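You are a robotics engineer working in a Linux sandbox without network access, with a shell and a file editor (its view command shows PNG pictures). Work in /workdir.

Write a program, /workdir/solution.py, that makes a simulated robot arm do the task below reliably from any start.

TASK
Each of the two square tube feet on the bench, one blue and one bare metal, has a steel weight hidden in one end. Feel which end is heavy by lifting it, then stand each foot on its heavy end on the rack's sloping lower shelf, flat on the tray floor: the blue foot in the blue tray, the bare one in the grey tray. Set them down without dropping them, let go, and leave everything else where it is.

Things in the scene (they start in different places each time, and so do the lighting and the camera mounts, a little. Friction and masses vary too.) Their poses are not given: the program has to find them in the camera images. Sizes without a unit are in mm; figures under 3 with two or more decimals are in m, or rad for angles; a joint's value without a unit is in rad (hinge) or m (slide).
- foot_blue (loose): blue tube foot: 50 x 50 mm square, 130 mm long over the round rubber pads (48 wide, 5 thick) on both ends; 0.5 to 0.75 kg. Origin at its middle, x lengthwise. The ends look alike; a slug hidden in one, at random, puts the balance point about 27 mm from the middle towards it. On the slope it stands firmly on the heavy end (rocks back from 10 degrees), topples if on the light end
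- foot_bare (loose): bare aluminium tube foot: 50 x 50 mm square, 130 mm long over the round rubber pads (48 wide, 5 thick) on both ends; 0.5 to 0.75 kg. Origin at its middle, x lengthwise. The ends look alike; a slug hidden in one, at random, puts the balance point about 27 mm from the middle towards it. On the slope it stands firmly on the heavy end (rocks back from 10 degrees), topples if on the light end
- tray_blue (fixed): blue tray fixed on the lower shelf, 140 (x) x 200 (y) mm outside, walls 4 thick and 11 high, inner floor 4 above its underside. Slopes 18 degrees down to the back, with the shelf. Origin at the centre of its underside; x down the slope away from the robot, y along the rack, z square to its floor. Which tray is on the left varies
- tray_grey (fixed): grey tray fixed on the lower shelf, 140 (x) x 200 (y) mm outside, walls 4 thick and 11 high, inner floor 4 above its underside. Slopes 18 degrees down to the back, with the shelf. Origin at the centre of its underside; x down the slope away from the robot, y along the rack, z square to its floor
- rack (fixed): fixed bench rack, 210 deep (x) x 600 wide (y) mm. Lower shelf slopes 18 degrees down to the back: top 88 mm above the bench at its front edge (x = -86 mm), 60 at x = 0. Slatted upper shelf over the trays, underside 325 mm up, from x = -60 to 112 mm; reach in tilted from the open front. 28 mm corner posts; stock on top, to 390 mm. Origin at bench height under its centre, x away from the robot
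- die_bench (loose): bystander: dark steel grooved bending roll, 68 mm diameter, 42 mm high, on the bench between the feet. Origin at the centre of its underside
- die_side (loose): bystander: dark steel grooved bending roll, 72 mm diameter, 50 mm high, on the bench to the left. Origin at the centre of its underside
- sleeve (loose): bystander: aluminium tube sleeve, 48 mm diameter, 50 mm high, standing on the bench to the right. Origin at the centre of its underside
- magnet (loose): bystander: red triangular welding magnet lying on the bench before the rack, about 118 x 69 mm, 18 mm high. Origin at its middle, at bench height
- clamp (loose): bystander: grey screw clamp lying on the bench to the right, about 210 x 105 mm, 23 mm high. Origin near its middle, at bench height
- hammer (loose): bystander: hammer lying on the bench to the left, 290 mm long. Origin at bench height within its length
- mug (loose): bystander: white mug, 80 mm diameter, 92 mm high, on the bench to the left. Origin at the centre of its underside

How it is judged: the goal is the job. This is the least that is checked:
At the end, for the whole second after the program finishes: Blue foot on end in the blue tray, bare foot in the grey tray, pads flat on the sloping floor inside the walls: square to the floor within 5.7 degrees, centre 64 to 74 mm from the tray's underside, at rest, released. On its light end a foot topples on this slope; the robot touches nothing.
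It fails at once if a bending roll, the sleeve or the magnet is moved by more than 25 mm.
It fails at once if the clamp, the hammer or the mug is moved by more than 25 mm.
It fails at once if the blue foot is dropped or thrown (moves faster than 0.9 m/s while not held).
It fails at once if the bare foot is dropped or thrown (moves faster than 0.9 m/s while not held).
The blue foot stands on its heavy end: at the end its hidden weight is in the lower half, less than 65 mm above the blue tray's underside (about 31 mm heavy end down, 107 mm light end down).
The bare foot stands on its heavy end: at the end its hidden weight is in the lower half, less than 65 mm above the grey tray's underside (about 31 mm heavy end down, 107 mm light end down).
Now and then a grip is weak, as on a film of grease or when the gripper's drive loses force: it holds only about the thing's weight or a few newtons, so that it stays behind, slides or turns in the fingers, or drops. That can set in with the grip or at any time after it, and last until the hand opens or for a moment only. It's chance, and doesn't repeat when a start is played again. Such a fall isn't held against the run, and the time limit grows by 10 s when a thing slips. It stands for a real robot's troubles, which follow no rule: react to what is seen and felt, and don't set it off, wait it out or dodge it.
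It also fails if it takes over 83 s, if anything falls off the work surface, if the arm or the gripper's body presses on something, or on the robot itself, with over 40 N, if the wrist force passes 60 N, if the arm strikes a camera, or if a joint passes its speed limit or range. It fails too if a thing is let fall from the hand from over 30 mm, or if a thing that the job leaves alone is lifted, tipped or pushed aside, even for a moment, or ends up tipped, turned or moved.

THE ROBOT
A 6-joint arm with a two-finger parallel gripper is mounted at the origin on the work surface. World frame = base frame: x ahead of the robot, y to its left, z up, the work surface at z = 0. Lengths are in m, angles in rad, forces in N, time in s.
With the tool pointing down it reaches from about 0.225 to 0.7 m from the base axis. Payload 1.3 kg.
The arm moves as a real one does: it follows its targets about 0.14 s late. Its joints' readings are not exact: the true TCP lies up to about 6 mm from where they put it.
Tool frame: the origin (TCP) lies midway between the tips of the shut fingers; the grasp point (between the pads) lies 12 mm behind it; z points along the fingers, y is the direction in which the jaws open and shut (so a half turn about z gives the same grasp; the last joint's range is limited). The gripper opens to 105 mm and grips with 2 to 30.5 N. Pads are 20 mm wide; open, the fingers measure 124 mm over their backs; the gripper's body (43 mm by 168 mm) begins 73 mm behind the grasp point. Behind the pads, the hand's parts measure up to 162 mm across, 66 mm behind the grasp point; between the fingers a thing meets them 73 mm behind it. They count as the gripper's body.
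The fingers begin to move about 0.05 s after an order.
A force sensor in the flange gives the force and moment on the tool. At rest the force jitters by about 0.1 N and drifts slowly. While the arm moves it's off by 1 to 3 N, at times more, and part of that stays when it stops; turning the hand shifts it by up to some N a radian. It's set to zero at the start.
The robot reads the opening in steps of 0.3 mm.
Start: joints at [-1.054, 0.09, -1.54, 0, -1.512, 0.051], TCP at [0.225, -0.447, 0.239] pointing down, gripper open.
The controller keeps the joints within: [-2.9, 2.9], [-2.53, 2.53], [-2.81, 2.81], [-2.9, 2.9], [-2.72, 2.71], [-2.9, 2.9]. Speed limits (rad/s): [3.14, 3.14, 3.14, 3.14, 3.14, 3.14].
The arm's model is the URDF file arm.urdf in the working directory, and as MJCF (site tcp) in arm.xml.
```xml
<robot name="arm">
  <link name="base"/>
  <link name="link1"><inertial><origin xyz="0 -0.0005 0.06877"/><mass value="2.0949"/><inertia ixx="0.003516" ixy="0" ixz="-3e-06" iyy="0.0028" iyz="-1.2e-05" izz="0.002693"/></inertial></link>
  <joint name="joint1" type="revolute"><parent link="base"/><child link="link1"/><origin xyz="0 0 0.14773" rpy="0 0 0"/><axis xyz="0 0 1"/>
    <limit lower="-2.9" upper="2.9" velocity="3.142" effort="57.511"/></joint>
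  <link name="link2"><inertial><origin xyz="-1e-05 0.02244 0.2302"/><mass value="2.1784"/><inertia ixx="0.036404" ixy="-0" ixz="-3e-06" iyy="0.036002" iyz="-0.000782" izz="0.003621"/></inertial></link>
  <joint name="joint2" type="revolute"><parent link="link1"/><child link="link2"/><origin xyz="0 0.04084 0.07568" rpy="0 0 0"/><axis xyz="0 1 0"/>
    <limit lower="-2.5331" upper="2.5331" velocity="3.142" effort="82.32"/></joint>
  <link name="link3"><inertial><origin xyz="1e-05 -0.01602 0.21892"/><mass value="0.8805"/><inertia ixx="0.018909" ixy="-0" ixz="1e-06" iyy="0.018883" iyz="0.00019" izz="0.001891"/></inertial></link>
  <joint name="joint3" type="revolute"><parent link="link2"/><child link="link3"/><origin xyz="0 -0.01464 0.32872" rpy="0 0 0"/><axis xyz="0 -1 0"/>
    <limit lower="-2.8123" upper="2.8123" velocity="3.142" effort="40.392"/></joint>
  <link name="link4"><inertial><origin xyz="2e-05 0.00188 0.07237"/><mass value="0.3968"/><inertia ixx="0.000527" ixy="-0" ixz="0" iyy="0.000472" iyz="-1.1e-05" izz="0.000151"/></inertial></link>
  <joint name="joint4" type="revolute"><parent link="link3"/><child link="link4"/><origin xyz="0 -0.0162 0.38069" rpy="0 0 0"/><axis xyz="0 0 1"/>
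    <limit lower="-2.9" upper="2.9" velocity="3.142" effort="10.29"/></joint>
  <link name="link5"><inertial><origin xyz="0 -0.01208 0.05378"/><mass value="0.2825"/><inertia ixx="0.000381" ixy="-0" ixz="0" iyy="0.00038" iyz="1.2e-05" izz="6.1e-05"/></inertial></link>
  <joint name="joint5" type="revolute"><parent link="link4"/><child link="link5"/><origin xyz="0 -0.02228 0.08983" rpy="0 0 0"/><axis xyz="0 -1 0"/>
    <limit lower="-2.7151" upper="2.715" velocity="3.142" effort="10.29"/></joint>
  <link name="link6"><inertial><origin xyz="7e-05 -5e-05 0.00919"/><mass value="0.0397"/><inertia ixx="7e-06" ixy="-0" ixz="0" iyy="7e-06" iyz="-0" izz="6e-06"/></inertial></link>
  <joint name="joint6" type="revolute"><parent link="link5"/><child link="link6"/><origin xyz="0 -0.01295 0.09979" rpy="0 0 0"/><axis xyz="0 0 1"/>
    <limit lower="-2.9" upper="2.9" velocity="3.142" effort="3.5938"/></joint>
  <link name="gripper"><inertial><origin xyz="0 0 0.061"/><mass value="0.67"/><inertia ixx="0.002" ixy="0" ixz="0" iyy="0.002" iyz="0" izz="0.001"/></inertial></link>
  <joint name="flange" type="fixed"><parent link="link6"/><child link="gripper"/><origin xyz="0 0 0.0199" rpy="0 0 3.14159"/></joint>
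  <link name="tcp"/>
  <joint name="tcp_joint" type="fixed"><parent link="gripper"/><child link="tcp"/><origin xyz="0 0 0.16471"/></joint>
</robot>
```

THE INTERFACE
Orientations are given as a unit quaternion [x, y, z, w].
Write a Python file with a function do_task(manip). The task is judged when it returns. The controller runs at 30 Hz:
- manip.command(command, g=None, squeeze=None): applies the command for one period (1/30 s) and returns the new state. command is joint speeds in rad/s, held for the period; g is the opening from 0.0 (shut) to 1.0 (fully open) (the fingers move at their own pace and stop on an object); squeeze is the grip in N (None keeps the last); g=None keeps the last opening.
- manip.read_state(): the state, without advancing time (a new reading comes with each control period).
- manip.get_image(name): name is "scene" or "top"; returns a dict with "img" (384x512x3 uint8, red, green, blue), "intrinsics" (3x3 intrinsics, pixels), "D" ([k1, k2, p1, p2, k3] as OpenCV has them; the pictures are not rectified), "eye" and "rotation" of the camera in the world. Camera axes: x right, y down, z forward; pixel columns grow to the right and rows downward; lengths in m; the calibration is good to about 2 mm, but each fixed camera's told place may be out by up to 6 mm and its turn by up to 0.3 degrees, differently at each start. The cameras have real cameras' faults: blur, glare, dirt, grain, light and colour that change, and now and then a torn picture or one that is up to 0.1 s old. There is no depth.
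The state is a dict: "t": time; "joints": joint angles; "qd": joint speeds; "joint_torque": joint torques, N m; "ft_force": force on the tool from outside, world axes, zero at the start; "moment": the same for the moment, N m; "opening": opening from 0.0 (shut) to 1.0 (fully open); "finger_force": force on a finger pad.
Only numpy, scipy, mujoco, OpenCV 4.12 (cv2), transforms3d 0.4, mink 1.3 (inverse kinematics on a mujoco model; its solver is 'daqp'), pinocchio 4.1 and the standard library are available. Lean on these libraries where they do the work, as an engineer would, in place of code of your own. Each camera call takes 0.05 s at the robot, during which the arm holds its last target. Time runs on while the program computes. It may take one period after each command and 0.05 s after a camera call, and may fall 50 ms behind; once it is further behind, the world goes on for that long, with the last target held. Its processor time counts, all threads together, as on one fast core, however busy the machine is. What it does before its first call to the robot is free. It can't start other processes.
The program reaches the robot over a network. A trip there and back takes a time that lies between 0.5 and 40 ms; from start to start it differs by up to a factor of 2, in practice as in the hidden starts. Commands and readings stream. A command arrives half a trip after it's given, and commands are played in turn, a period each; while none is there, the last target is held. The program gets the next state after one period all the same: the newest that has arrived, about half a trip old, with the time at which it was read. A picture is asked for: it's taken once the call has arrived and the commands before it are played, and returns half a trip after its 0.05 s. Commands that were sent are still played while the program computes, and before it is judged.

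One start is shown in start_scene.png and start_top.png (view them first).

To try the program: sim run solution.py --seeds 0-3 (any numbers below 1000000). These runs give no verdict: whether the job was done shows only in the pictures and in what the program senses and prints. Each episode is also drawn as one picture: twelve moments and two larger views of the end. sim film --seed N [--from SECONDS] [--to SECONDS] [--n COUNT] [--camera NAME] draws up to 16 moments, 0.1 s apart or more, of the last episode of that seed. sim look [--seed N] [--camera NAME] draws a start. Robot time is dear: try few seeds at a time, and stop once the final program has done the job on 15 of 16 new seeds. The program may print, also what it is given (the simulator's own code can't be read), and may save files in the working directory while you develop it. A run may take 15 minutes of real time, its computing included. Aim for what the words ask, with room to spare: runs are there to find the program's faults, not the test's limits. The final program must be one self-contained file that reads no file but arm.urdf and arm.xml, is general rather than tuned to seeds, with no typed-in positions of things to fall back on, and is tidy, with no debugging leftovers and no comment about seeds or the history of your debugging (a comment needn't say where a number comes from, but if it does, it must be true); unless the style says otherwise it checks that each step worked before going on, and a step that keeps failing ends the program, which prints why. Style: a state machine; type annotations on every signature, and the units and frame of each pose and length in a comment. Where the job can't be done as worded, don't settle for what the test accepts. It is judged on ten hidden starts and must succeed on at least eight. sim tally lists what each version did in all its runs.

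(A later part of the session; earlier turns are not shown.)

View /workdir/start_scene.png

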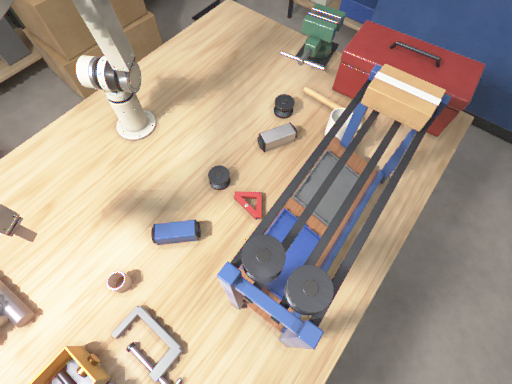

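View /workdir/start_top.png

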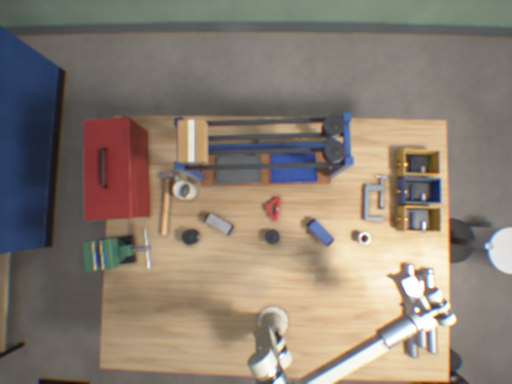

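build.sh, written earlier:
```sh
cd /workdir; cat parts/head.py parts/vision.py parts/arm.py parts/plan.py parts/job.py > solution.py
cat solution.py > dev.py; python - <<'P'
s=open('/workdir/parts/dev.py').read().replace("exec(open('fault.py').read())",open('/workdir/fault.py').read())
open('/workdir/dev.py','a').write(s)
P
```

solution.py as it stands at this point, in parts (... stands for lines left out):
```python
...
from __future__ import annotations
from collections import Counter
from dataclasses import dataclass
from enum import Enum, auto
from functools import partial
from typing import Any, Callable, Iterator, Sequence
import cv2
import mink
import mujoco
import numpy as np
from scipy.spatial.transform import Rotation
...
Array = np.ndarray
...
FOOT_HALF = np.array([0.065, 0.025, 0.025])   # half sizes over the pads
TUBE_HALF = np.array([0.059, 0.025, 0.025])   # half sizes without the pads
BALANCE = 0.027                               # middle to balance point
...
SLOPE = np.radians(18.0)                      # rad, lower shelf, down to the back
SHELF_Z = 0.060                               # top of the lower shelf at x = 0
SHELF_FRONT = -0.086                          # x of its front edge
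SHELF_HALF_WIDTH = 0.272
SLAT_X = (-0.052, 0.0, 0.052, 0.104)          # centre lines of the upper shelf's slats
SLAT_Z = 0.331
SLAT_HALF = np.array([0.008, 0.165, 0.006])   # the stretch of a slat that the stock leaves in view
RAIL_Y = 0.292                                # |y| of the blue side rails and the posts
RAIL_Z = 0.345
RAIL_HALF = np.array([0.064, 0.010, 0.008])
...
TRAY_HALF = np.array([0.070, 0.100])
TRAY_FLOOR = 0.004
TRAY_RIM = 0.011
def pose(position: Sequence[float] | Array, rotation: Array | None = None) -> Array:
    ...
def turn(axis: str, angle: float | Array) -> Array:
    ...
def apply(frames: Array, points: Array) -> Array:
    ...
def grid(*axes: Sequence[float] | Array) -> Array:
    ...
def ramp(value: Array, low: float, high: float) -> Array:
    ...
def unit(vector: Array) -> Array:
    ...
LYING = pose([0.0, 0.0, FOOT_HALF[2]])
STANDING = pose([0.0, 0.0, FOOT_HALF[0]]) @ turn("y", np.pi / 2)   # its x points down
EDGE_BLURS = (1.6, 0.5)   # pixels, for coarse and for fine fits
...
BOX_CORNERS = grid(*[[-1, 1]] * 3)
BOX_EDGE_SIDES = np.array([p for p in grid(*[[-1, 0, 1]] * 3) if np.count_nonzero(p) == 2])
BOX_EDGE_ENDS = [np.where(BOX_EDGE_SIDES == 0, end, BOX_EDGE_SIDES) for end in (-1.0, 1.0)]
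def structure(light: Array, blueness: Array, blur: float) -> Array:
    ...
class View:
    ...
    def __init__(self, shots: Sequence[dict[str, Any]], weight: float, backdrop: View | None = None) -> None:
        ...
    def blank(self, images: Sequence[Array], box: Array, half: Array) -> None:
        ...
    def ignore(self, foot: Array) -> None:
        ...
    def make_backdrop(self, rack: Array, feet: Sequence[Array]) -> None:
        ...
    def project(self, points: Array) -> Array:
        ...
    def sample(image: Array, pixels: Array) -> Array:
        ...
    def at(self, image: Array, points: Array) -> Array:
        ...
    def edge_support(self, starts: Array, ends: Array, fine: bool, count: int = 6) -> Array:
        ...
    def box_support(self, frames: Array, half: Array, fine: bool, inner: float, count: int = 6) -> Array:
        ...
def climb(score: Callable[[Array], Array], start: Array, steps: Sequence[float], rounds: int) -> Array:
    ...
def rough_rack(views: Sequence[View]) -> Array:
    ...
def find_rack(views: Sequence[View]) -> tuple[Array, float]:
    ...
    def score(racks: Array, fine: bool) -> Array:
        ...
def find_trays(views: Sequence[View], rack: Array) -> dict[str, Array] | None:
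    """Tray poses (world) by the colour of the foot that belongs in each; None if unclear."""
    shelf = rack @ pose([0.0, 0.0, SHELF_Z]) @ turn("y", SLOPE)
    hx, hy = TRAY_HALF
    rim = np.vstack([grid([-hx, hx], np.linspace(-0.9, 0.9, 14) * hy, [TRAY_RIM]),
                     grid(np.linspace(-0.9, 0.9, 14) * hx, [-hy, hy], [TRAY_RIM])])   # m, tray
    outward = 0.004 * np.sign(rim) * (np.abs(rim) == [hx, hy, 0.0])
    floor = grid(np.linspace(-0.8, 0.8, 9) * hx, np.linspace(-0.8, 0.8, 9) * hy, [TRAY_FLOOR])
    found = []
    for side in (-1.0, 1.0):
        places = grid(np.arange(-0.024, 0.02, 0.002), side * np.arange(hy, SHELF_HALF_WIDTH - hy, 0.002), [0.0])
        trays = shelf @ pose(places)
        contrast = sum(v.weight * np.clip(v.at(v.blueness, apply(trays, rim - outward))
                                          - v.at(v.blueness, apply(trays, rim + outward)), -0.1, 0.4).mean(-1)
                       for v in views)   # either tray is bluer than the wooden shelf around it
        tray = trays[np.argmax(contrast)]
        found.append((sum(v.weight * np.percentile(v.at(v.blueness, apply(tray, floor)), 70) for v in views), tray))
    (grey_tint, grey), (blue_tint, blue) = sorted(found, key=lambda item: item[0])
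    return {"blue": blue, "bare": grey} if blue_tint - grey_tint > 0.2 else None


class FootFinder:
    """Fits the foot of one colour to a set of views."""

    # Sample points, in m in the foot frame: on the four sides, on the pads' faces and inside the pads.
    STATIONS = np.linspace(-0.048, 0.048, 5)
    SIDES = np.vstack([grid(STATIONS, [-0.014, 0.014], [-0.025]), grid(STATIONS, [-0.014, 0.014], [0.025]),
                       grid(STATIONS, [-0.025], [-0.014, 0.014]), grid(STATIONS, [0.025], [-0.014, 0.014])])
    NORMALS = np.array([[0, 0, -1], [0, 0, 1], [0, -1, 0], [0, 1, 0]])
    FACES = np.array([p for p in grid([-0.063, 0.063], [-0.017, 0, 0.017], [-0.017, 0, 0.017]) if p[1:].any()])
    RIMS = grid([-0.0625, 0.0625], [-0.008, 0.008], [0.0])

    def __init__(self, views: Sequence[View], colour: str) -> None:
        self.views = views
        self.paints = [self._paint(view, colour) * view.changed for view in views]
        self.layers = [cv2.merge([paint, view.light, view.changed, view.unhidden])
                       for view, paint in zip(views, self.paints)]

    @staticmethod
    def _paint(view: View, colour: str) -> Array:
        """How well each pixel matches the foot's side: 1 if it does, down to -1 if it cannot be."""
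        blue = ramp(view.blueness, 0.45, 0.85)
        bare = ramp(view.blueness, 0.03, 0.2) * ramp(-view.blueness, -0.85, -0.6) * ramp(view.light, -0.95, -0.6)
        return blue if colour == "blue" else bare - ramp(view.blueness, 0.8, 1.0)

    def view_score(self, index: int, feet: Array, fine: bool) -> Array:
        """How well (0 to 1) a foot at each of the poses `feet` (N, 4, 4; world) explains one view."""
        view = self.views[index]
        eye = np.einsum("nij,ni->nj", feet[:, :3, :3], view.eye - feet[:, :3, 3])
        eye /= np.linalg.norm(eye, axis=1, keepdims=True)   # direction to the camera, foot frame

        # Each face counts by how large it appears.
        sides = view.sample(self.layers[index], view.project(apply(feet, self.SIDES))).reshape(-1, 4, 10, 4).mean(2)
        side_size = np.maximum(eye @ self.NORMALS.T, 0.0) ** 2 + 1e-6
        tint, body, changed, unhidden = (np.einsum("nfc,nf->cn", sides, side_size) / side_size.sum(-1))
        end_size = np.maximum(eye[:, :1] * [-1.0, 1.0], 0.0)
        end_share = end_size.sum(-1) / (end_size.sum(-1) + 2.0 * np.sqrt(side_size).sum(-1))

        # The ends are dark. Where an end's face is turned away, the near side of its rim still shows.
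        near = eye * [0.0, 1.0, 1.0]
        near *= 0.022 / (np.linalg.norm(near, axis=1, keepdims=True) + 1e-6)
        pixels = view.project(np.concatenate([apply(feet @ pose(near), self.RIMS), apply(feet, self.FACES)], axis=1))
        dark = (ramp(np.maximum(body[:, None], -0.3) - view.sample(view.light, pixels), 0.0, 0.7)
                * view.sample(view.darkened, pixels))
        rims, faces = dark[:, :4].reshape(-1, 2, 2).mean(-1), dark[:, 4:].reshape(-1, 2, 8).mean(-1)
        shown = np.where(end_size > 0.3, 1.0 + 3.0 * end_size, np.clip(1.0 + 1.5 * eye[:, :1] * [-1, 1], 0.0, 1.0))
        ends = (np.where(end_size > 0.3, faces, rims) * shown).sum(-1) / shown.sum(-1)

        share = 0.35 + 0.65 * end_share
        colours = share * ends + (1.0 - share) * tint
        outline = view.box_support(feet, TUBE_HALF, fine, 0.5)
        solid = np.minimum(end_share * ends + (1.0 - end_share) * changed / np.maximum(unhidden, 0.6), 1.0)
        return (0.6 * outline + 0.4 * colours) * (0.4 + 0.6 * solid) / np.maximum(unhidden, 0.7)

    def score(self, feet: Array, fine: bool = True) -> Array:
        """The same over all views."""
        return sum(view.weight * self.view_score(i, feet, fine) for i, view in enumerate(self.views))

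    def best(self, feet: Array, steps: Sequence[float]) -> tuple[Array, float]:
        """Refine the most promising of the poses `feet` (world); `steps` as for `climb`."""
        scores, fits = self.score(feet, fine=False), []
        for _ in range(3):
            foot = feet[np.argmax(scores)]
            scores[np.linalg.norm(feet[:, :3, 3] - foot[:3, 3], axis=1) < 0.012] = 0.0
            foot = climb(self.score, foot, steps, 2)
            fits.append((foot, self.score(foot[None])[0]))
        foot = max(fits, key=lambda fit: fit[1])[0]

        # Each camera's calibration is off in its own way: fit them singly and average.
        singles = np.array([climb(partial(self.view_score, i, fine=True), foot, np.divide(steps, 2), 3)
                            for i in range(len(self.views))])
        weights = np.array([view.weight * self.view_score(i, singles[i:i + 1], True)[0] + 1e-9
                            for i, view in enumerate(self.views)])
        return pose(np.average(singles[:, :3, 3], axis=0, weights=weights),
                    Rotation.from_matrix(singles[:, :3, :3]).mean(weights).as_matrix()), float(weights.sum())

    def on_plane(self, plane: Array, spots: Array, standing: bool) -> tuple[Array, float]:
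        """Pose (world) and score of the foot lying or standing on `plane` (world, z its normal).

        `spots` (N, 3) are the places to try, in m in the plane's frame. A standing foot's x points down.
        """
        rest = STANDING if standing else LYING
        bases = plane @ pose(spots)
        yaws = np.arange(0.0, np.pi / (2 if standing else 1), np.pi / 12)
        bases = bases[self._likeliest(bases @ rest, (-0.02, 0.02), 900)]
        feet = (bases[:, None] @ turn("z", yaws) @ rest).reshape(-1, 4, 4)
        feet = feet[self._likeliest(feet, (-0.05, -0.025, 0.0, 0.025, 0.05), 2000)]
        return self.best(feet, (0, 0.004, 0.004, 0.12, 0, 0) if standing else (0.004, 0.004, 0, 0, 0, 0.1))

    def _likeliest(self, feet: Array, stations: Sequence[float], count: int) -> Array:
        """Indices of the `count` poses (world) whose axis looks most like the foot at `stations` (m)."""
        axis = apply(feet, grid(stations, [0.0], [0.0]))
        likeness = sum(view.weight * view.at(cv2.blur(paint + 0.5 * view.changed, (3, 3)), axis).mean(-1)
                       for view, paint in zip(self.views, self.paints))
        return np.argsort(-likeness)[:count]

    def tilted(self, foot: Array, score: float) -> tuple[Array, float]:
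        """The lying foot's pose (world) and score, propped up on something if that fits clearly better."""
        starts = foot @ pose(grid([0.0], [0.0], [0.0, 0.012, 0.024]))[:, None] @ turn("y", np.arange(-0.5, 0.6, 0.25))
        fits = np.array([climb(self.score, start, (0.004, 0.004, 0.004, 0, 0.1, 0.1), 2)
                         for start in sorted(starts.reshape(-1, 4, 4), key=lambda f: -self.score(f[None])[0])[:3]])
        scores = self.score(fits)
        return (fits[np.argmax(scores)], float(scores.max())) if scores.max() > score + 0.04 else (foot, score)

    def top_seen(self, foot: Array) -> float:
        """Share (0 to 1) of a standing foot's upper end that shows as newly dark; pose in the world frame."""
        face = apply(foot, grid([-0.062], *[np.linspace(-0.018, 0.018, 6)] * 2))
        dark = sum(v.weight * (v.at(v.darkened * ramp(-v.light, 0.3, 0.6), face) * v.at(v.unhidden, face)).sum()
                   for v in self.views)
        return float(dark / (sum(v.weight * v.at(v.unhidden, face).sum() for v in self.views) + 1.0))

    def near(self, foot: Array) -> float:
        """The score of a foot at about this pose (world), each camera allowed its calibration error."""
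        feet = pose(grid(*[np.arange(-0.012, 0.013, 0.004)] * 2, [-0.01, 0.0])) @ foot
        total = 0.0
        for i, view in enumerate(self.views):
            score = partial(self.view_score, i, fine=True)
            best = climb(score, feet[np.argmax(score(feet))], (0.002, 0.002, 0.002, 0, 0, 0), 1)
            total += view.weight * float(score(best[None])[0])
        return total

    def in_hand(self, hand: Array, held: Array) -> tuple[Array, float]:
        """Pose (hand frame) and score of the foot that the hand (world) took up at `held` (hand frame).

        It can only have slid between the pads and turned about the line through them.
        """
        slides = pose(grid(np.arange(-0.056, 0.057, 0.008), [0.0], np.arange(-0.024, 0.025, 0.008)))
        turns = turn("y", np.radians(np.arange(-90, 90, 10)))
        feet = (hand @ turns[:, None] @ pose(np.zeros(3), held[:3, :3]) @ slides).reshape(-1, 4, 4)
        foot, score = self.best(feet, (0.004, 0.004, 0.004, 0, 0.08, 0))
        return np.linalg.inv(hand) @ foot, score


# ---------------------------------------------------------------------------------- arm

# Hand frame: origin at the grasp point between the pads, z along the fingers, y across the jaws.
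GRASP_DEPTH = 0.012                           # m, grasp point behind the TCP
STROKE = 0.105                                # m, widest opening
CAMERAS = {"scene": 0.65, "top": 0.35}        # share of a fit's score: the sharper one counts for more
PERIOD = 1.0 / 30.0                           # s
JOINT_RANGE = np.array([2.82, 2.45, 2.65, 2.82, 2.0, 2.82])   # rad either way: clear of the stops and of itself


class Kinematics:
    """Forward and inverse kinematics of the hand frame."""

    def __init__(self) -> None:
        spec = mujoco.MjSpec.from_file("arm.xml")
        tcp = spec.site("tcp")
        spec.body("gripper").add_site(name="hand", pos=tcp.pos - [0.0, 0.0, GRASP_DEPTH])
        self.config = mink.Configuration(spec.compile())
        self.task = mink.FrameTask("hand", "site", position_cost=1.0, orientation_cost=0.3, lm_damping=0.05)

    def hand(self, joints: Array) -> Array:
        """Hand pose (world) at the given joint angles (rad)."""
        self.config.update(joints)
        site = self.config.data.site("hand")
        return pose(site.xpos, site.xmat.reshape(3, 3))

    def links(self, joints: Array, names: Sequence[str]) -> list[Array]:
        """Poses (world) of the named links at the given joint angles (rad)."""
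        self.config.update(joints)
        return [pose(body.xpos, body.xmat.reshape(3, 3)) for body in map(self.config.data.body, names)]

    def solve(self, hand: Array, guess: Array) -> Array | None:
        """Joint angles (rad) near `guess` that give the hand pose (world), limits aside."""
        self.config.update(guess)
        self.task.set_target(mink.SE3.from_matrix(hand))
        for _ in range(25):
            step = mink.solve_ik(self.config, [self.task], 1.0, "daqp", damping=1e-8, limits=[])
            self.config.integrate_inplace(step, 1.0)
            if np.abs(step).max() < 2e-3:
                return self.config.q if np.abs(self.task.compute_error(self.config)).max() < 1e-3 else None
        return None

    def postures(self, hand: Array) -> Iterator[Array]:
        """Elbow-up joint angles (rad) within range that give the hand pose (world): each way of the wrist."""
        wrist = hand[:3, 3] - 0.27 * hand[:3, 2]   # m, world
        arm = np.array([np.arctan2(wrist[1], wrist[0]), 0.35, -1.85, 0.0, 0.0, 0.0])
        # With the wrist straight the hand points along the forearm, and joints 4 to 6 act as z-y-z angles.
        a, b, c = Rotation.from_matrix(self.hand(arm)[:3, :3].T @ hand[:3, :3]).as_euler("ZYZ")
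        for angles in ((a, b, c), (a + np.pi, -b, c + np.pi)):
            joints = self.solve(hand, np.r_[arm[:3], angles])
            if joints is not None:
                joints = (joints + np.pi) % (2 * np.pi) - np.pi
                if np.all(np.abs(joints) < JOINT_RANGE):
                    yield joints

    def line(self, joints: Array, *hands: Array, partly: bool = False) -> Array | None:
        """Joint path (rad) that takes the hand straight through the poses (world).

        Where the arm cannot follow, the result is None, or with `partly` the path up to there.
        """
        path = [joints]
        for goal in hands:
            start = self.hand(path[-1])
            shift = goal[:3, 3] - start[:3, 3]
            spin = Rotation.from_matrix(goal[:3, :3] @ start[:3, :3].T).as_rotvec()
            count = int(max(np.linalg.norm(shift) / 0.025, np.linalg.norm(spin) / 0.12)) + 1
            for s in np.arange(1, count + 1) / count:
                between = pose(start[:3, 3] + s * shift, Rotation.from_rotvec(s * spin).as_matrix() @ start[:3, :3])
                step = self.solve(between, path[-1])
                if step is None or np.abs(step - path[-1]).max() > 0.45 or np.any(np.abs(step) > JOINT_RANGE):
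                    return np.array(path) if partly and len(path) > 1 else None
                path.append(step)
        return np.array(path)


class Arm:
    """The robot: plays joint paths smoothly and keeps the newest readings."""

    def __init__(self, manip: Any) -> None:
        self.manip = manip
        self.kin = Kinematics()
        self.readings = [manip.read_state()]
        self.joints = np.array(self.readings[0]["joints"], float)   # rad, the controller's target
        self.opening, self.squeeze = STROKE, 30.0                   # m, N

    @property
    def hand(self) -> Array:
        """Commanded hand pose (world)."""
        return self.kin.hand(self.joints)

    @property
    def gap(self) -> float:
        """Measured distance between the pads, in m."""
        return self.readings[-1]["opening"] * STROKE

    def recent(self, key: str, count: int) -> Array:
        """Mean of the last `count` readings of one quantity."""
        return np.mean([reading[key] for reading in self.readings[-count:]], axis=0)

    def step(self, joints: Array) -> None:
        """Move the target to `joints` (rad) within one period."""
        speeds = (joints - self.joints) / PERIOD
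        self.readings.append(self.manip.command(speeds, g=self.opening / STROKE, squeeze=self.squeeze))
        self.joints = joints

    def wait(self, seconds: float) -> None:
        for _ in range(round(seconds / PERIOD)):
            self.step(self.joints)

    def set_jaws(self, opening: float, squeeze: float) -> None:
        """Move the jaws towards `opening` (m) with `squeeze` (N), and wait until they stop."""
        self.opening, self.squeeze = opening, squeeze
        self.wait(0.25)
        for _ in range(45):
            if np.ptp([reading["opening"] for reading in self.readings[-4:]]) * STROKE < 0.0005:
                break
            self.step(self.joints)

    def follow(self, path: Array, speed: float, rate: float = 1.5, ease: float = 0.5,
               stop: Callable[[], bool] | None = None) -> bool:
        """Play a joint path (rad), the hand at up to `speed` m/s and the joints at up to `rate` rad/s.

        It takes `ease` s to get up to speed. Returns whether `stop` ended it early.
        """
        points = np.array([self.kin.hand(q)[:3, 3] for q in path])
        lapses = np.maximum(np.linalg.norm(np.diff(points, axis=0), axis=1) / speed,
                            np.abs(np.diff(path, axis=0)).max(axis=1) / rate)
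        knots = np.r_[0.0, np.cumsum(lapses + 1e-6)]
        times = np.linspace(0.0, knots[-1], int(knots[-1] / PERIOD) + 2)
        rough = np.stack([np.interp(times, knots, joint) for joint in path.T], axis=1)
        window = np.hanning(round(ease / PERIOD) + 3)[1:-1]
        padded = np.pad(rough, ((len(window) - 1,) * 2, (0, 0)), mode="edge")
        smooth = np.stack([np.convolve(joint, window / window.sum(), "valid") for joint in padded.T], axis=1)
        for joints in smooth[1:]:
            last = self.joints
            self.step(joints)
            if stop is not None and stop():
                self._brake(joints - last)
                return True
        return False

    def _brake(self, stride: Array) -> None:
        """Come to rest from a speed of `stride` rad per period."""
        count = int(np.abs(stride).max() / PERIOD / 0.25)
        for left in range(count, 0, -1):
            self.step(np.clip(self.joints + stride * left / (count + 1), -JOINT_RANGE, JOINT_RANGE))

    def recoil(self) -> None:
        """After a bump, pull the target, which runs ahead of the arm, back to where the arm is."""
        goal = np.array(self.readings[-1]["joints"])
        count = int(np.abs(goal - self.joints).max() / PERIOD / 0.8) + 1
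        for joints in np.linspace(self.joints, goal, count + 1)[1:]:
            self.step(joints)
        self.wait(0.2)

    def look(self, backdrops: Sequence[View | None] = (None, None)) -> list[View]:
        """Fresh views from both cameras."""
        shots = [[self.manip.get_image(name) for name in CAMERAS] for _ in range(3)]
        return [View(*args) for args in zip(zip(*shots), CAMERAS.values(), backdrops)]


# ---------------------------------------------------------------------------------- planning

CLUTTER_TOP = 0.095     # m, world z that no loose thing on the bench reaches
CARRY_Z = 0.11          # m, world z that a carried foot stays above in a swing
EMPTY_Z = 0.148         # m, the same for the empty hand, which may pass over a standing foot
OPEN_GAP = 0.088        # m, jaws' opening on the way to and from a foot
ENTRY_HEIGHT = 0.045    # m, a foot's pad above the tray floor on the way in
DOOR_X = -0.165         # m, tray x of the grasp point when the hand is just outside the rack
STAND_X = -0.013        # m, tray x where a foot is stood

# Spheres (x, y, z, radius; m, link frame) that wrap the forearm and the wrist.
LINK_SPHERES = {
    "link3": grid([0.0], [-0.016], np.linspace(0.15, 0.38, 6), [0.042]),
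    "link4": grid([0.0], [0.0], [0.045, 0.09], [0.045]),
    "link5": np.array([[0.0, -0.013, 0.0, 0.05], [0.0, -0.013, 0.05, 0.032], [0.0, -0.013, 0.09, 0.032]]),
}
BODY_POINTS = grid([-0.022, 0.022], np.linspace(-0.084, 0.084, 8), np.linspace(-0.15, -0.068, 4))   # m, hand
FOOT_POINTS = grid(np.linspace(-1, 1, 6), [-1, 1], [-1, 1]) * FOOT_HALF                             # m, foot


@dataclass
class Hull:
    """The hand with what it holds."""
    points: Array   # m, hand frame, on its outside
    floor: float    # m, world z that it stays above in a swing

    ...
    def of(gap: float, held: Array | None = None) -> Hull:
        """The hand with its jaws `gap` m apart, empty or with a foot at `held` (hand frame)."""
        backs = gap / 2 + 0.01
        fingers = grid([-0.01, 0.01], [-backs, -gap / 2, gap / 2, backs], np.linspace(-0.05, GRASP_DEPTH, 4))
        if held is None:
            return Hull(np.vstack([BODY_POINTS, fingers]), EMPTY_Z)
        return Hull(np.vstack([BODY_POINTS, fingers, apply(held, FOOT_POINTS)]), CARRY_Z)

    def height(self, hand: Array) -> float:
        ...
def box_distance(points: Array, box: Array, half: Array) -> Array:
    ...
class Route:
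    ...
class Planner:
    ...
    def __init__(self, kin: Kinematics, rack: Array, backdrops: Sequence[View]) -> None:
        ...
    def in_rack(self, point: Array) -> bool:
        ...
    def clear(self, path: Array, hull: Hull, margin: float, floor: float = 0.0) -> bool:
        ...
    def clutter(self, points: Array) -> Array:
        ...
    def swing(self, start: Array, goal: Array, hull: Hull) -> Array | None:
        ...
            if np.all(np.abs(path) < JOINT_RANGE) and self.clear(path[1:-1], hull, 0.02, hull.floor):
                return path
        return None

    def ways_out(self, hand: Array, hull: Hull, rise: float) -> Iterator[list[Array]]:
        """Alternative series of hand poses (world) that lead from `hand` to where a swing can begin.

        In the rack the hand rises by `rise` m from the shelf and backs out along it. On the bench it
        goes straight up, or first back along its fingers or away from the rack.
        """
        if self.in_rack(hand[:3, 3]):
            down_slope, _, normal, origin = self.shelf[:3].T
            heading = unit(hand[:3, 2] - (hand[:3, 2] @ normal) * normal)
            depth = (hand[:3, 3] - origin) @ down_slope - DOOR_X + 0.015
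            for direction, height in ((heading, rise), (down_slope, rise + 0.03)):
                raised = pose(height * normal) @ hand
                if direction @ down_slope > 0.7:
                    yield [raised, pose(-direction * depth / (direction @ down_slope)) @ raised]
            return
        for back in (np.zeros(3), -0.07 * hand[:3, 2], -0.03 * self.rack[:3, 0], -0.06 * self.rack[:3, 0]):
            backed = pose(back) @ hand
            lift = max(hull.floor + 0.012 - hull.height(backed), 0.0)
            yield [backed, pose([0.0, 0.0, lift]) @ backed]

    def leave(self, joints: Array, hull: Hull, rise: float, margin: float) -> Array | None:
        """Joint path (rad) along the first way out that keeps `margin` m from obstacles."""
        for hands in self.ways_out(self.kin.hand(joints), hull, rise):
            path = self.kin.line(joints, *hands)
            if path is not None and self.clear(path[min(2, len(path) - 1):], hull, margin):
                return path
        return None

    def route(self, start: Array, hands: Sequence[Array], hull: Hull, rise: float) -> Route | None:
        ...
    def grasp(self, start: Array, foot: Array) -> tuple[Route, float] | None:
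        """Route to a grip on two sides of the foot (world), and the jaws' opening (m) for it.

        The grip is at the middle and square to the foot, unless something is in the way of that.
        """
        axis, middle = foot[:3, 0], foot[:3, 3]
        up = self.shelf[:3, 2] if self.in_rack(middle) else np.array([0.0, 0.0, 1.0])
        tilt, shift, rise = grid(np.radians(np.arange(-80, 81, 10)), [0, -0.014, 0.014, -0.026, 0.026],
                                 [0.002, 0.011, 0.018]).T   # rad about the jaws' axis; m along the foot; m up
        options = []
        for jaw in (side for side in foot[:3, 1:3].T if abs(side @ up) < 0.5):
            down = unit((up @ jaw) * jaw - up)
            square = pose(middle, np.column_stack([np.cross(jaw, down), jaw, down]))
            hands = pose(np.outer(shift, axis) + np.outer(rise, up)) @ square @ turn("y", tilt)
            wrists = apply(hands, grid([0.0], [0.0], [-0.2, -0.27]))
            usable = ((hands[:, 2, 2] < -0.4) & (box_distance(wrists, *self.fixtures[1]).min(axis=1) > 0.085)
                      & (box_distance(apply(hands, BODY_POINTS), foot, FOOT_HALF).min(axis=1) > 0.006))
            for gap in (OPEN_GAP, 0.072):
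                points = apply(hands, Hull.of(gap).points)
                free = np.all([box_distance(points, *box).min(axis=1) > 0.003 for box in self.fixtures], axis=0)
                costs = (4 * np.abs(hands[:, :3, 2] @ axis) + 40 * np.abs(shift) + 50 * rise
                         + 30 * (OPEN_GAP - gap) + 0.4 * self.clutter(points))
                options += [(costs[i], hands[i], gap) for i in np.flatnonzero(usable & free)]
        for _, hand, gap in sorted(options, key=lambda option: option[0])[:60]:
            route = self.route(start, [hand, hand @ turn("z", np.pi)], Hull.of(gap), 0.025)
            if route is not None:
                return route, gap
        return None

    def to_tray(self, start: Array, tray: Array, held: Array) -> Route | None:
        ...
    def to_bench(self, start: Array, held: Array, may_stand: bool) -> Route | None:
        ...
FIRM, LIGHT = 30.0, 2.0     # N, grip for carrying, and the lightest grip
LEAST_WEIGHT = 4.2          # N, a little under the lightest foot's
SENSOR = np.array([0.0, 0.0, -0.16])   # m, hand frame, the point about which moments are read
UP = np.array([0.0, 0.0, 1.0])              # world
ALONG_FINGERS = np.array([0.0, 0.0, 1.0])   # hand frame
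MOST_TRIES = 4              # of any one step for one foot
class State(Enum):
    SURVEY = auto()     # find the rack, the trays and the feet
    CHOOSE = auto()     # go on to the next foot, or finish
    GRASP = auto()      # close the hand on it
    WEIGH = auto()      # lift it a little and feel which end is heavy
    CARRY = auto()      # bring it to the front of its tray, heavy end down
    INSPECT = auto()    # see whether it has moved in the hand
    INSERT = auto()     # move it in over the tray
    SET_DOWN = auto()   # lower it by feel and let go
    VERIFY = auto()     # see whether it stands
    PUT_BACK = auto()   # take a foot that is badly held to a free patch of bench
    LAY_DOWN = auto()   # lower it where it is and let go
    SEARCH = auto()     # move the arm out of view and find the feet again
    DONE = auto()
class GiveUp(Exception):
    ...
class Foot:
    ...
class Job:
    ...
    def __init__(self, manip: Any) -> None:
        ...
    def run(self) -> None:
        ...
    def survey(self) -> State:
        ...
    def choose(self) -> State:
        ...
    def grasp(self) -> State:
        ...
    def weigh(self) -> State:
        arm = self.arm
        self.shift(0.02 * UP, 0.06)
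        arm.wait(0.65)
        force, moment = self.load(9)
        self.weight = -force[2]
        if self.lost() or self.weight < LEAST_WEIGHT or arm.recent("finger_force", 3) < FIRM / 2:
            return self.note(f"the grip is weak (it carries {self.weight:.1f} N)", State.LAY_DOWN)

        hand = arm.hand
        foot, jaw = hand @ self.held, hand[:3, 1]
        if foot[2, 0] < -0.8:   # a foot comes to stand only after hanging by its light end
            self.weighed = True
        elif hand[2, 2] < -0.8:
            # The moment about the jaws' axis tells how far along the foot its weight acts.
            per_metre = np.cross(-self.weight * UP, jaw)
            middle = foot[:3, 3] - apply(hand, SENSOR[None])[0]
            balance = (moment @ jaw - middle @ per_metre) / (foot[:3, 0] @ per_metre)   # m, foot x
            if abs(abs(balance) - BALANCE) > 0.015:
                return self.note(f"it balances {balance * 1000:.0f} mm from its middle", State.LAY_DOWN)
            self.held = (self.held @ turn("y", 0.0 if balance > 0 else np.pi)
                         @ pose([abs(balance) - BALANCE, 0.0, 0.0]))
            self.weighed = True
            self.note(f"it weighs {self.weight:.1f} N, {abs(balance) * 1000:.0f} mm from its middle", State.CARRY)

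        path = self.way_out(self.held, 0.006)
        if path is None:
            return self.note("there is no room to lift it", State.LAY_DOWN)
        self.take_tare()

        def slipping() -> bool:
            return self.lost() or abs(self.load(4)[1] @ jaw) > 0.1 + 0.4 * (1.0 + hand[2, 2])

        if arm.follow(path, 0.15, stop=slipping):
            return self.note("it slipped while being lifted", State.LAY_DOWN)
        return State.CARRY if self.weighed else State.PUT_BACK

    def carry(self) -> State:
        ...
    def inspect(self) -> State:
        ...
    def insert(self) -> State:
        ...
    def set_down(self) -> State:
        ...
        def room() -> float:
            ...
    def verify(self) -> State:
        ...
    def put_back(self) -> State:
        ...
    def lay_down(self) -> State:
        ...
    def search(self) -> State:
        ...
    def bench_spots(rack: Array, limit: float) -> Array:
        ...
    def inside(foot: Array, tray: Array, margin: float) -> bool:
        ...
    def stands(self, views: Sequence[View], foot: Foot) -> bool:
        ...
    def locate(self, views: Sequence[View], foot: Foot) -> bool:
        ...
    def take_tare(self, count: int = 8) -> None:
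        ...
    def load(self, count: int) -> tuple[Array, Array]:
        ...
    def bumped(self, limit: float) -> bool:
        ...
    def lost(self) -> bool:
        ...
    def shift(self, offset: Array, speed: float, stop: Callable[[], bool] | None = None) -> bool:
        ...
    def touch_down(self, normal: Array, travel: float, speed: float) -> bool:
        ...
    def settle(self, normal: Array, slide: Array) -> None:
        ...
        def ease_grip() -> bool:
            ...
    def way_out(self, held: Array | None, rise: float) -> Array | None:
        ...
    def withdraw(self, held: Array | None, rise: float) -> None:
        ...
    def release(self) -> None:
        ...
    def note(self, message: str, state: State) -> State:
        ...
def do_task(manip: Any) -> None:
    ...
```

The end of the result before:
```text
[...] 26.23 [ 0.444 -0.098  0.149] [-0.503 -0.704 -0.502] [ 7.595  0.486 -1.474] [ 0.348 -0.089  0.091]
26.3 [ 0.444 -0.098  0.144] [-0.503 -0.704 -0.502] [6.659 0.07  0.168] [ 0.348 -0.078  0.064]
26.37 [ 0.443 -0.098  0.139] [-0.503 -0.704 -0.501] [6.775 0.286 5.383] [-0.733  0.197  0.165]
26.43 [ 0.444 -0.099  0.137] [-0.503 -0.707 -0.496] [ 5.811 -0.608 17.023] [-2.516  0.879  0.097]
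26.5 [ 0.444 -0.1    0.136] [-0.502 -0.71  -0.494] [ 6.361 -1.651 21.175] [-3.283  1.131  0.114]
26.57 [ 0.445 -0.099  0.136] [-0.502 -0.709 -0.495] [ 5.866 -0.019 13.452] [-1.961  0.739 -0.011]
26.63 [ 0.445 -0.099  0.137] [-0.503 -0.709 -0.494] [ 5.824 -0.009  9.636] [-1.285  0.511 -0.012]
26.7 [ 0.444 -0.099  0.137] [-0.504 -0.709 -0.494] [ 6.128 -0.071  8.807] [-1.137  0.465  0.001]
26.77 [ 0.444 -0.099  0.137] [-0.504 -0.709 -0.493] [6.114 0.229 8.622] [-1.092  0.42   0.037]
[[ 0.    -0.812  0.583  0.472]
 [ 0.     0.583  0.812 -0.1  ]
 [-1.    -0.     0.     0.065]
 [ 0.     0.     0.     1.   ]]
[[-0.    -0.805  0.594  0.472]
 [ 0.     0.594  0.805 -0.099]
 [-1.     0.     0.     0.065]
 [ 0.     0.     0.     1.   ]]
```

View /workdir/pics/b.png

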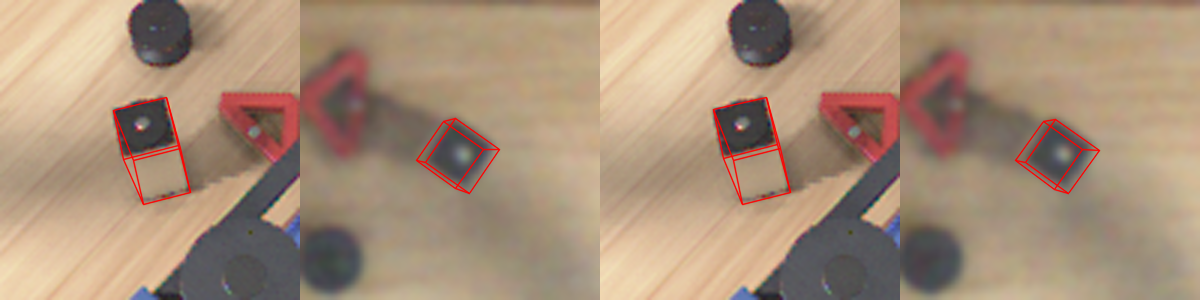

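```bash
cd /workdir; python - <<'E'
def rep(a,b):
    global s
    assert s.count(a)==1,(a,s.count(a))
    s=s.replace(a,b)
s=open('parts/plan.py').read()
rep('''    floor: float    # m, world z that it stays above in a swing
''','''    loaded: bool

    @property
    def floor(self) -> float:
        """World z (m) that it stays above in a swing."""
        return CARRY_Z if self.loaded else EMPTY_Z
''')
rep("fingers]), EMPTY_Z)","fingers]), False)")
rep("FOOT_POINTS)]), CARRY_Z)","FOOT_POINTS)]), True)")
a=s.index("        In the rack the hand rises"); b=s.index("    def leave(")
s=s[:a]+'''        In the rack the hand rises by `rise` m from the shelf and backs out along it. On the bench it
        goes straight up, or first backs off. Open jaws around a foot never move sideways.
        """
        if self.in_rack(hand[:3, 3]):
            down_slope, _, normal, origin = self.shelf[:3].T
            heading = unit(hand[:3, 2] - (hand[:3, 2] @ normal) * normal)
            depth = (hand[:3, 3] - origin) @ down_slope - DOOR_X + 0.015
            raised = pose(rise * normal) @ hand
            for direction in [heading] + ([down_slope] if hull.loaded else []):
                if direction @ down_slope > 0.6:
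                    yield [raised, pose(-direction * depth / (direction @ down_slope)) @ raised]
            return
        from_rack = [-distance * self.rack[:3, 0] for distance in (0.03, 0.06) if hull.loaded]
        for back in [np.zeros(3), -0.07 * hand[:3, 2]] + from_rack:
            backed = pose(back) @ hand
            lift = max(hull.floor + 0.012 - hull.height(backed), 0.0)
            yield [backed, pose([0.0, 0.0, lift]) @ backed]

'''+s[b:]
rep('''                         + 30 * (OPEN_GAP - gap) + 0.4 * self.clutter(points))''','''                         + 30 * (OPEN_GAP - gap) + 0.4 * self.clutter(points)
                         - 0.5 * hands[:, :2, 2] @ unit(middle[:2]))   # pointing away from the base is easier''')
open('parts/plan.py','w').write(s)
s=open('parts/job.py').read()
rep("abs(abs(balance) - BALANCE) > 0.015","abs(abs(balance) - BALANCE) > 0.019")
open('parts/job.py','w').write(s)
E
echo > fault.py; sh build.sh; OPENBLAS_NUM_THREADS=1 python d6.py | grep -e NO -e None; sed -n '/^# -* the job/,$p' solution.py; awk 'length>120' solution.py
```

```text
rail NO LEAVE
tray lie 0.0 NO LEAVE
lie 0.56 1.5 NO GRASP 0.22
lie 0.58 0.5 NO LEAVE
lie 0.58 1.5 NO GRASP 0.09
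lie 0.60 0.0 NO LEAVE
lie 0.60 0.5 NO LEAVE
lie 0.60 1.0 NO GRASP 0.06
lie 0.60 1.5 NO GRASP 0.06
# ---------------------------------------------------------------------------------- the job

FIRM, LIGHT = 30.0, 2.0     # N, grip for carrying, and the lightest grip
LEAST_WEIGHT = 4.2          # N, a little under the lightest foot's
SENSOR = np.array([0.0, 0.0, -0.16])   # m, hand frame, the point about which moments are read
UP = np.array([0.0, 0.0, 1.0])              # world
ALONG_FINGERS = np.array([0.0, 0.0, 1.0])   # hand frame
MOST_TRIES = 4              # of any one step for one foot


class State(Enum):
    SURVEY = auto()     # find the rack, the trays and the feet
    CHOOSE = auto()     # go on to the next foot, or finish
    GRASP = auto()      # close the hand on it
    WEIGH = auto()      # lift it a little and feel which end is heavy
    CARRY = auto()      # bring it to the front of its tray, heavy end down
    INSPECT = auto()    # see whether it has moved in the hand
    INSERT = auto()     # move it in over the tray
    SET_DOWN = auto()   # lower it by feel and let go
    VERIFY = auto()     # see whether it stands
    PUT_BACK = auto()   # take a foot that is badly held to a free patch of bench
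    LAY_DOWN = auto()   # lower it where it is and let go
    SEARCH = auto()     # move the arm out of view and find the feet again
    DONE = auto()


class GiveUp(Exception):
    """The job cannot go on; the message says why."""


@dataclass
class Foot:
    colour: str
    tray: Array            # pose (world) of the tray it belongs in
    pose: Array            # pose (world) where it last rested
    placed: bool = False


class Job:
    """The state machine: each state is the method of that name, which returns the next state."""

    def __init__(self, manip: Any) -> None:
        self.arm = Arm(manip)
        self.kin = self.arm.kin
        self.lookout = self.arm.joints.copy()   # rad, a posture that leaves the cameras a free view
        self.feet: list[Foot] = []
        self.foot: Foot | None = None           # the one being worked on
        self.planner: Planner
        self.held = np.eye(4)                   # its pose (hand frame); once weighed, the heavy end is +x
        self.open_gap = OPEN_GAP                # m, how far there is room to open the jaws around it
        self.rest_z = 0.0                       # m, world z down to which the hand may go to lay it down
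        self.weighed = False
        self.weight = 0.0                       # N
        self.tare = (np.zeros(3), np.zeros(3))  # force (N) and moment (N m), world axes, to compare with
        self.tries: Counter[tuple[State, str]] = Counter()

    def run(self) -> None:
        state = State.SURVEY
        while state is not State.DONE:
            key = (state, self.foot.colour if self.foot else "")
            self.tries[key] += 1
            if self.tries[key] > MOST_TRIES and state is not State.CHOOSE:
                raise GiveUp(f"step {state.name} keeps failing")
            state = getattr(self, state.name.lower())()

    # ------------------------------------------------------------------------------ states

    def survey(self) -> State:
        views = self.arm.look()
        rack, support = find_rack(views)
        trays = find_trays(views, rack)
        if support < 0.25 or trays is None:
            return self.note("the rack and its trays are not clearly seen", State.SURVEY)
        self.feet = []
        for colour, tray in trays.items():
            spots = self.bench_spots(rack, SHELF_FRONT - 0.03)
            found, score = FootFinder(views, colour).on_plane(np.eye(4), spots, standing=False)
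            if score < 0.42:
                return self.note(f"the {colour} foot is not clearly seen", State.SURVEY)
            self.feet.append(Foot(colour, tray, found))
            for view in views:
                view.ignore(found)
        for view in views:
            view.make_backdrop(rack, [foot.pose for foot in self.feet])
        self.planner = Planner(self.kin, rack, views)
        return State.CHOOSE

    def choose(self) -> State:
        waiting = [foot for foot in self.feet if not foot.placed]
        if not waiting:
            return State.DONE
        self.foot = min(waiting, key=lambda foot: np.linalg.norm(foot.pose[:3, 3] - self.arm.hand[:3, 3]))
        self.planner.others = [foot.pose for foot in self.feet if foot is not self.foot]
        return State.GRASP

    def grasp(self) -> State:
        arm = self.arm
        plan = self.planner.grasp(arm.joints, self.foot.pose)
        if plan is None:
            return self.note("there is no way to reach it", State.SEARCH)
        route, self.open_gap = plan
        arm.opening = self.open_gap
        arm.follow(route.swing, 0.5, rate=1.6)
        arm.wait(0.4)
        self.take_tare(3)
        if arm.follow(route.approach, 0.08, ease=0.4, stop=lambda: self.bumped(6.0)):
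            arm.recoil()
            return self.note("the hand met something on its way in", State.SEARCH)
        arm.wait(0.5)
        self.take_tare()
        arm.set_jaws(0.0, FIRM)
        if abs(arm.gap - 2 * FOOT_HALF[1]) > 0.004:
            return self.note(f"the jaws stopped at {arm.gap * 1000:.0f} mm", State.SEARCH)

        # Closing has centred the foot between the pads and squared it to them.
        seen = np.linalg.inv(arm.hand) @ self.foot.pose
        axis = unit(seen[:3, 0] * [1.0, 0.0, 1.0])
        self.held = pose(seen[:3, 3] * [1.0, 0.0, 1.0]) @ turn("y", np.arctan2(-axis[2], axis[0]))
        self.weighed, self.rest_z = False, arm.hand[2, 3] - 0.004
        return State.WEIGH

    def weigh(self) -> State:
        arm = self.arm
        self.shift(0.02 * UP, 0.06)
        arm.wait(0.65)
        force, moment = self.load(9)
        self.weight = -force[2]
        if self.lost() or self.weight < LEAST_WEIGHT or arm.recent("finger_force", 3) < FIRM / 2:
            return self.note(f"the grip is weak (it carries {self.weight:.1f} N)", State.LAY_DOWN)

        hand = arm.hand
        foot, jaw = hand @ self.held, hand[:3, 1]
        if foot[2, 0] < -0.8:   # a foot comes to stand only after hanging by its light end
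            self.weighed = True
        elif hand[2, 2] < -0.8:
            # The moment about the jaws' axis tells how far along the foot its weight acts.
            per_metre = np.cross(-self.weight * UP, jaw)
            middle = foot[:3, 3] - apply(hand, SENSOR[None])[0]
            balance = (moment @ jaw - middle @ per_metre) / (foot[:3, 0] @ per_metre)   # m, foot x
            if abs(abs(balance) - BALANCE) > 0.019:
                return self.note(f"it balances {balance * 1000:.0f} mm from its middle", State.LAY_DOWN)
            self.held = (self.held @ turn("y", 0.0 if balance > 0 else np.pi)
                         @ pose([abs(balance) - BALANCE, 0.0, 0.0]))
            self.weighed = True
            self.note(f"it weighs {self.weight:.1f} N, {abs(balance) * 1000:.0f} mm from its middle", State.CARRY)

        path = self.way_out(self.held, 0.006)
        if path is None:
            return self.note("there is no room to lift it", State.LAY_DOWN)
        self.take_tare()

        def slipping() -> bool:
            return self.lost() or abs(self.load(4)[1] @ jaw) > 0.1 + 0.4 * (1.0 + hand[2, 2])

        if arm.follow(path, 0.15, stop=slipping):
            return self.note("it slipped while being lifted", State.LAY_DOWN)
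        return State.CARRY if self.weighed else State.PUT_BACK

    def carry(self) -> State:
        route = self.planner.to_tray(self.arm.joints, self.foot.tray, self.held)
        if route is None:
            return self.note("it cannot be stood in the tray with this grip", State.PUT_BACK)
        if self.arm.follow(route.swing, 0.3, rate=1.4, ease=0.6, stop=self.lost):
            return self.note("it fell on the way", State.SEARCH)
        return State.INSPECT

    def inspect(self) -> State:
        arm = self.arm
        arm.wait(0.25)
        finder = FootFinder(arm.look(self.planner.backdrops), self.foot.colour)
        seen, score = finder.in_hand(arm.hand, self.held)
        moved = score > finder.near(arm.hand @ self.held) + 0.1
        arm.wait(0.15)
        if self.lost():
            return self.note("it fell in front of the rack", State.SEARCH)
        if not moved:
            return State.INSERT

        # The ends look alike, but gravity turns the heavy one away from the palm, not towards it.
        heavy = self.held[:3, 0]
        angle = np.arctan2(seen[:3, 0] @ unit(ALONG_FINGERS - heavy[2] * heavy), seen[:3, 0] @ heavy)
        if not np.radians(-35) < angle < np.radians(145):
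            seen, angle = seen @ turn("y", np.pi), angle - np.copysign(np.pi, angle)
        seen[1, 3] = 0.0
        if abs(angle) < np.radians(22):   # setting it down rights that much
            self.held[:3, 3] = seen[:3, 3]
            return self.note("it has slid in the hand", State.INSERT)
        self.held = seen
        return self.note(f"it has turned {np.degrees(angle):.0f} degrees in the hand", State.PUT_BACK)

    def insert(self) -> State:
        arm, tray = self.arm, self.foot.tray
        pad = apply(np.linalg.inv(tray) @ arm.hand @ self.held, np.array([[FOOT_HALF[0], 0.0, 0.0]]))[0]   # m, tray
        stops = np.array([[pad[0], pad[1], ENTRY_HEIGHT], [STAND_X, 0.0, ENTRY_HEIGHT], [STAND_X, 0.0, 0.022]])
        path = self.kin.line(arm.joints, *(pose((stops + [0.0, 0.0, TRAY_FLOOR] - pad) @ tray[:3, :3].T) @ arm.hand))
        if path is None or not self.planner.clear(path, Hull.of(arm.gap, self.held), 0.002):
            return self.note("it does not fit in as it is held", State.PUT_BACK)
        self.take_tare()
        if not arm.follow(path, 0.11, ease=0.4, stop=lambda: self.lost() or self.bumped(5.5)):
            return State.SET_DOWN
        arm.recoil()
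        if self.lost():
            return self.note("it fell on the way in", State.SEARCH)
        self.foot.pose = arm.hand @ self.held
        if self.inside(self.foot.pose, tray, 0.032):
            return self.note("it has slid down onto the tray floor", State.SET_DOWN)
        self.withdraw(self.held, 0.03)
        self.held = self.held @ pose([0.025, 0.0, 0.0])
        return self.note("it hangs lower than it did and touched the rack", State.INSPECT)

    def set_down(self) -> State:
        arm, tray = self.arm, self.foot.tray
        normal = tray[:3, 2]

        def room() -> float:
            """How far (m) the hand can sink before it comes near the tray's rim."""
            return Hull.of(arm.gap).height(np.linalg.inv(tray) @ arm.hand) - TRAY_RIM - 0.013

        if not self.touch_down(normal, room(), 0.02):
            self.withdraw(self.held, 0.06)
            return self.note("it did not meet the tray floor", State.PUT_BACK)
        if self.lost():
            return self.note("it fell over the tray", State.SEARCH)
        self.foot.pose = arm.hand @ self.held
        # A foot that has slipped hangs plumb and must tip down the slope, so the pads drift that way too.
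        downhill = unit(np.cross(arm.hand[:3, 1], normal))
        downhill *= np.sign(downhill @ tray[:3, 0])
        self.settle(normal, np.clip(room(), 0.0, 0.045) * (0.15 * downhill - normal))
        self.release()
        return State.VERIFY

    def verify(self) -> State:
        self.arm.wait(0.2)
        views = self.arm.look(self.planner.backdrops)
        self.foot.placed = True
        for foot in self.feet:
            if foot.placed and not self.stands(views, foot):
                foot.placed = False
                return self.note(f"the {foot.colour} foot is not seen standing", State.SEARCH)
        return self.note("it stands in its tray", State.CHOOSE)

    def put_back(self) -> State:
        route = self.planner.to_bench(self.arm.joints, self.held, self.weighed)
        if route is None:
            raise GiveUp("there is nowhere to put the foot down")
        if self.arm.follow(route.swing, 0.3, rate=1.4, ease=0.6, stop=self.lost):
            return self.note("it fell on the way", State.SEARCH)
        self.rest_z, self.open_gap = 0.0, OPEN_GAP
        return State.LAY_DOWN

    def lay_down(self) -> State:
        arm = self.arm
        arm.wait(0.4)
        self.take_tare()
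        end = max(self.rest_z, arm.hand[2, 3] + 0.008 - Hull.of(arm.gap).height(arm.hand))   # m, world
        if not self.lost() and self.touch_down(UP, arm.hand[2, 3] - end, 0.045) and not self.lost():
            arm.squeeze = LIGHT
            self.settle(UP, -np.clip(arm.hand[2, 3] - end, 0.0, 0.028) * UP)
        return State.SEARCH

    def search(self) -> State:
        arm = self.arm
        self.release()
        self.planner.others = []
        path = self.planner.swing(arm.joints, self.lookout, Hull.of(OPEN_GAP))
        if path is None:
            raise GiveUp("the arm cannot be moved out of the cameras' view")
        arm.follow(path, 0.6, rate=1.8)
        arm.wait(0.25)
        views = arm.look(self.planner.backdrops)
        for foot in sorted(self.feet, key=lambda foot: foot is self.foot):   # the one that has moved last
            if not self.locate(views, foot):
                return self.note(f"the {foot.colour} foot is not found", State.SEARCH)
            for view in views:
                view.ignore(foot.pose)
        return self.note("it stands in its tray" if self.foot.placed else "found it again", State.CHOOSE)

    # ------------------------------------------------------------------------------ seeing

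    @staticmethod
    def bench_spots(rack: Array, limit: float) -> Array:
        """Places (m, world) on the bench, within reach and short of rack x `limit` (m)."""
        spots = grid(np.arange(0.0, 0.75, 0.007), np.arange(-0.7, 0.7, 0.007), [0.0])
        reach = np.linalg.norm(spots, axis=1)
        return spots[(reach > 0.2) & (reach < 0.72) & ((spots - rack[:3, 3]) @ rack[:3, 0] < limit)]

    @staticmethod
    def inside(foot: Array, tray: Array, margin: float) -> bool:
        """Whether the foot's middle is over the tray, `margin` m or more from its sides. Poses: world."""
        return bool(np.all(np.abs(apply(np.linalg.inv(tray), foot[None, :3, 3])[0, :2]) < TRAY_HALF - margin))

    def stands(self, views: Sequence[View], foot: Foot) -> bool:
        """Whether the foot is seen standing in its tray, about where it was let go."""
        floor = foot.tray @ pose([0.0, 0.0, TRAY_FLOOR])
        below = apply(np.linalg.inv(floor), foot.pose[None, :3, 3])[0] * [1.0, 1.0, 0.0]
        finder = FootFinder(views, foot.colour)
        nearby = grid(np.arange(-0.024, 0.043, 0.006), np.arange(-0.024, 0.025, 0.006), [0.0])   # m, tray axes
        found, score = finder.on_plane(floor, below + nearby, standing=True)
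        if score < 0.12 or finder.top_seen(found) < 0.35 or not self.inside(found, foot.tray, 0.022):
            return False
        foot.pose = found
        return True

    def locate(self, views: Sequence[View], foot: Foot) -> bool:
        """Find the foot lying or standing on the bench or the lower shelf; returns whether it was found."""
        if foot.placed and self.stands(views, foot):
            return True
        finder = FootFinder(views, foot.colour)
        if foot is not self.foot and not foot.placed and finder.near(foot.pose) > 0.45:
            return True
        bench = (np.eye(4), self.bench_spots(self.planner.rack, SHELF_FRONT))
        floor = self.planner.shelf @ pose([0.0, 0.0, TRAY_FLOOR])
        spots = grid(np.arange(-0.08, 0.12, 0.007), np.arange(-0.25, 0.25, 0.007), [0.0])   # m, shelf
        lying = [finder.on_plane(*place, standing=False) for place in (bench, (floor, spots))]
        standing = [finder.on_plane(*place, standing=True) for place in (bench, (floor, spots[spots[:, 0] < 0.04]))]
        found, score = max(lying, key=lambda fit: fit[1])
        # Standing, a foot shows little but its dark top, so that counts extra.
        upright, evidence = max(((fit, 1.4 * finder.top_seen(fit) * s) for fit, s in standing), key=lambda fit: fit[1])
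        found, score = (upright, evidence) if evidence > score else finder.tilted(found, score)
        if score < 0.2:
            return False
        # On the slope it can only stand on its heavy end.
        square = -found[:3, 0] @ foot.tray[:3, 2] > np.cos(np.radians(5))
        foot.pose, foot.placed = found, bool(square) and self.inside(found, foot.tray, 0.024)
        return True

    # ------------------------------------------------------------------------------ feeling

    def take_tare(self, count: int = 8) -> None:
        """Take the mean of the last `count` readings as zero: the sensor shifts whenever the hand turns."""
        self.tare = (self.arm.recent("ft_force", count), self.arm.recent("moment", count))

    def load(self, count: int) -> tuple[Array, Array]:
        """Change in force (N) and moment (N m), world axes, since the tare, over `count` readings."""
        return self.arm.recent("ft_force", count) - self.tare[0], self.arm.recent("moment", count) - self.tare[1]

    def bumped(self, limit: float) -> bool:
        """Whether the force has changed by over `limit` N since the tare."""
        return bool(np.linalg.norm(self.load(2)[0]) > limit)

    def lost(self) -> bool:
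        """Whether the jaws have closed further than a foot lets them."""
        return self.arm.gap < 2 * FOOT_HALF[1] - 0.008

    # ------------------------------------------------------------------------------ moving

    def shift(self, offset: Array, speed: float, stop: Callable[[], bool] | None = None) -> bool:
        """Move the hand straight by `offset` (m, world) at `speed` m/s; returns whether `stop` ended it."""
        path = self.kin.line(self.arm.joints, pose(offset) @ self.arm.hand, partly=True)
        if path is None:
            raise GiveUp("a straight move is out of the arm's range")
        return self.arm.follow(path, speed, ease=0.25, stop=stop)

    def touch_down(self, normal: Array, travel: float, speed: float) -> bool:
        """Sink against `normal` (world) by up to `travel` m; returns whether the foot landed or was lost."""
        return self.shift(-max(travel, 0.0) * normal, speed,
                          stop=lambda: self.lost() or self.load(2)[0] @ normal > 4.0)

    def settle(self, normal: Array, slide: Array) -> None:
        """Slide the pads by `slide` (m, world) down a foot that has landed on a surface with this normal (world).

        The grip is eased so that they press only lightly. Sliding pads brake the foot but cannot hold
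        it askew, so its own weight turns it flat onto the surface, slowly.
        """
        def ease_grip() -> bool:
            push = self.load(2)[0] @ normal - max(self.weight, LEAST_WEIGHT)   # N
            if push > 1.5:
                self.arm.squeeze = max(LIGHT, 0.75 * self.arm.squeeze)
            return push > 9.0

        if self.shift(slide, 0.018, stop=ease_grip):
            self.arm.recoil()
        self.arm.wait(0.25)

    def way_out(self, held: Array | None, rise: float) -> Array | None:
        """Joint path (rad) to where a swing can begin, with a foot at `held` (hand frame) or none; `rise` in m."""
        for margin in (0.0, -0.015):   # the obstacles are drawn generously, so the hand may start within one
            path = self.planner.leave(self.arm.joints, Hull.of(self.arm.gap, held), rise, margin)
            if path is not None:
                return path
        return None

    def withdraw(self, held: Array | None, rise: float) -> None:
        """Follow that path; `held` in the hand frame, `rise` in m."""
        path = self.way_out(held, rise)
        if path is None:
            raise GiveUp("the hand has no way out")
        self.arm.follow(path, 0.16, ease=0.4)

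    def release(self) -> None:
        """Open the jaws and move clear."""
        self.arm.set_jaws(self.open_gap, self.arm.squeeze)
        if self.arm.gap < 2 * FOOT_HALF[1] + 0.01:
            raise GiveUp("the jaws do not open")
        self.withdraw(None, 0.025)

    def note(self, message: str, state: State) -> State:
        """Print what happened and pass the next state on."""
        subject = f"{self.foot.colour} foot: " if self.foot else ""
        print(f"{self.arm.readings[-1]['t']:5.1f} s  {subject}{message}")
        return state


def do_task(manip: Any) -> None:
    try:
        Job(manip).run()
    except GiveUp as reason:
        print(f"stopped: {reason}")
    else:
        print("both feet stand in their trays")
                 + 5.0 * np.linalg.norm(patches[:, :2, 3] - here[:2], axis=1) - 12.0 * reach)   # near the base is cramped
```

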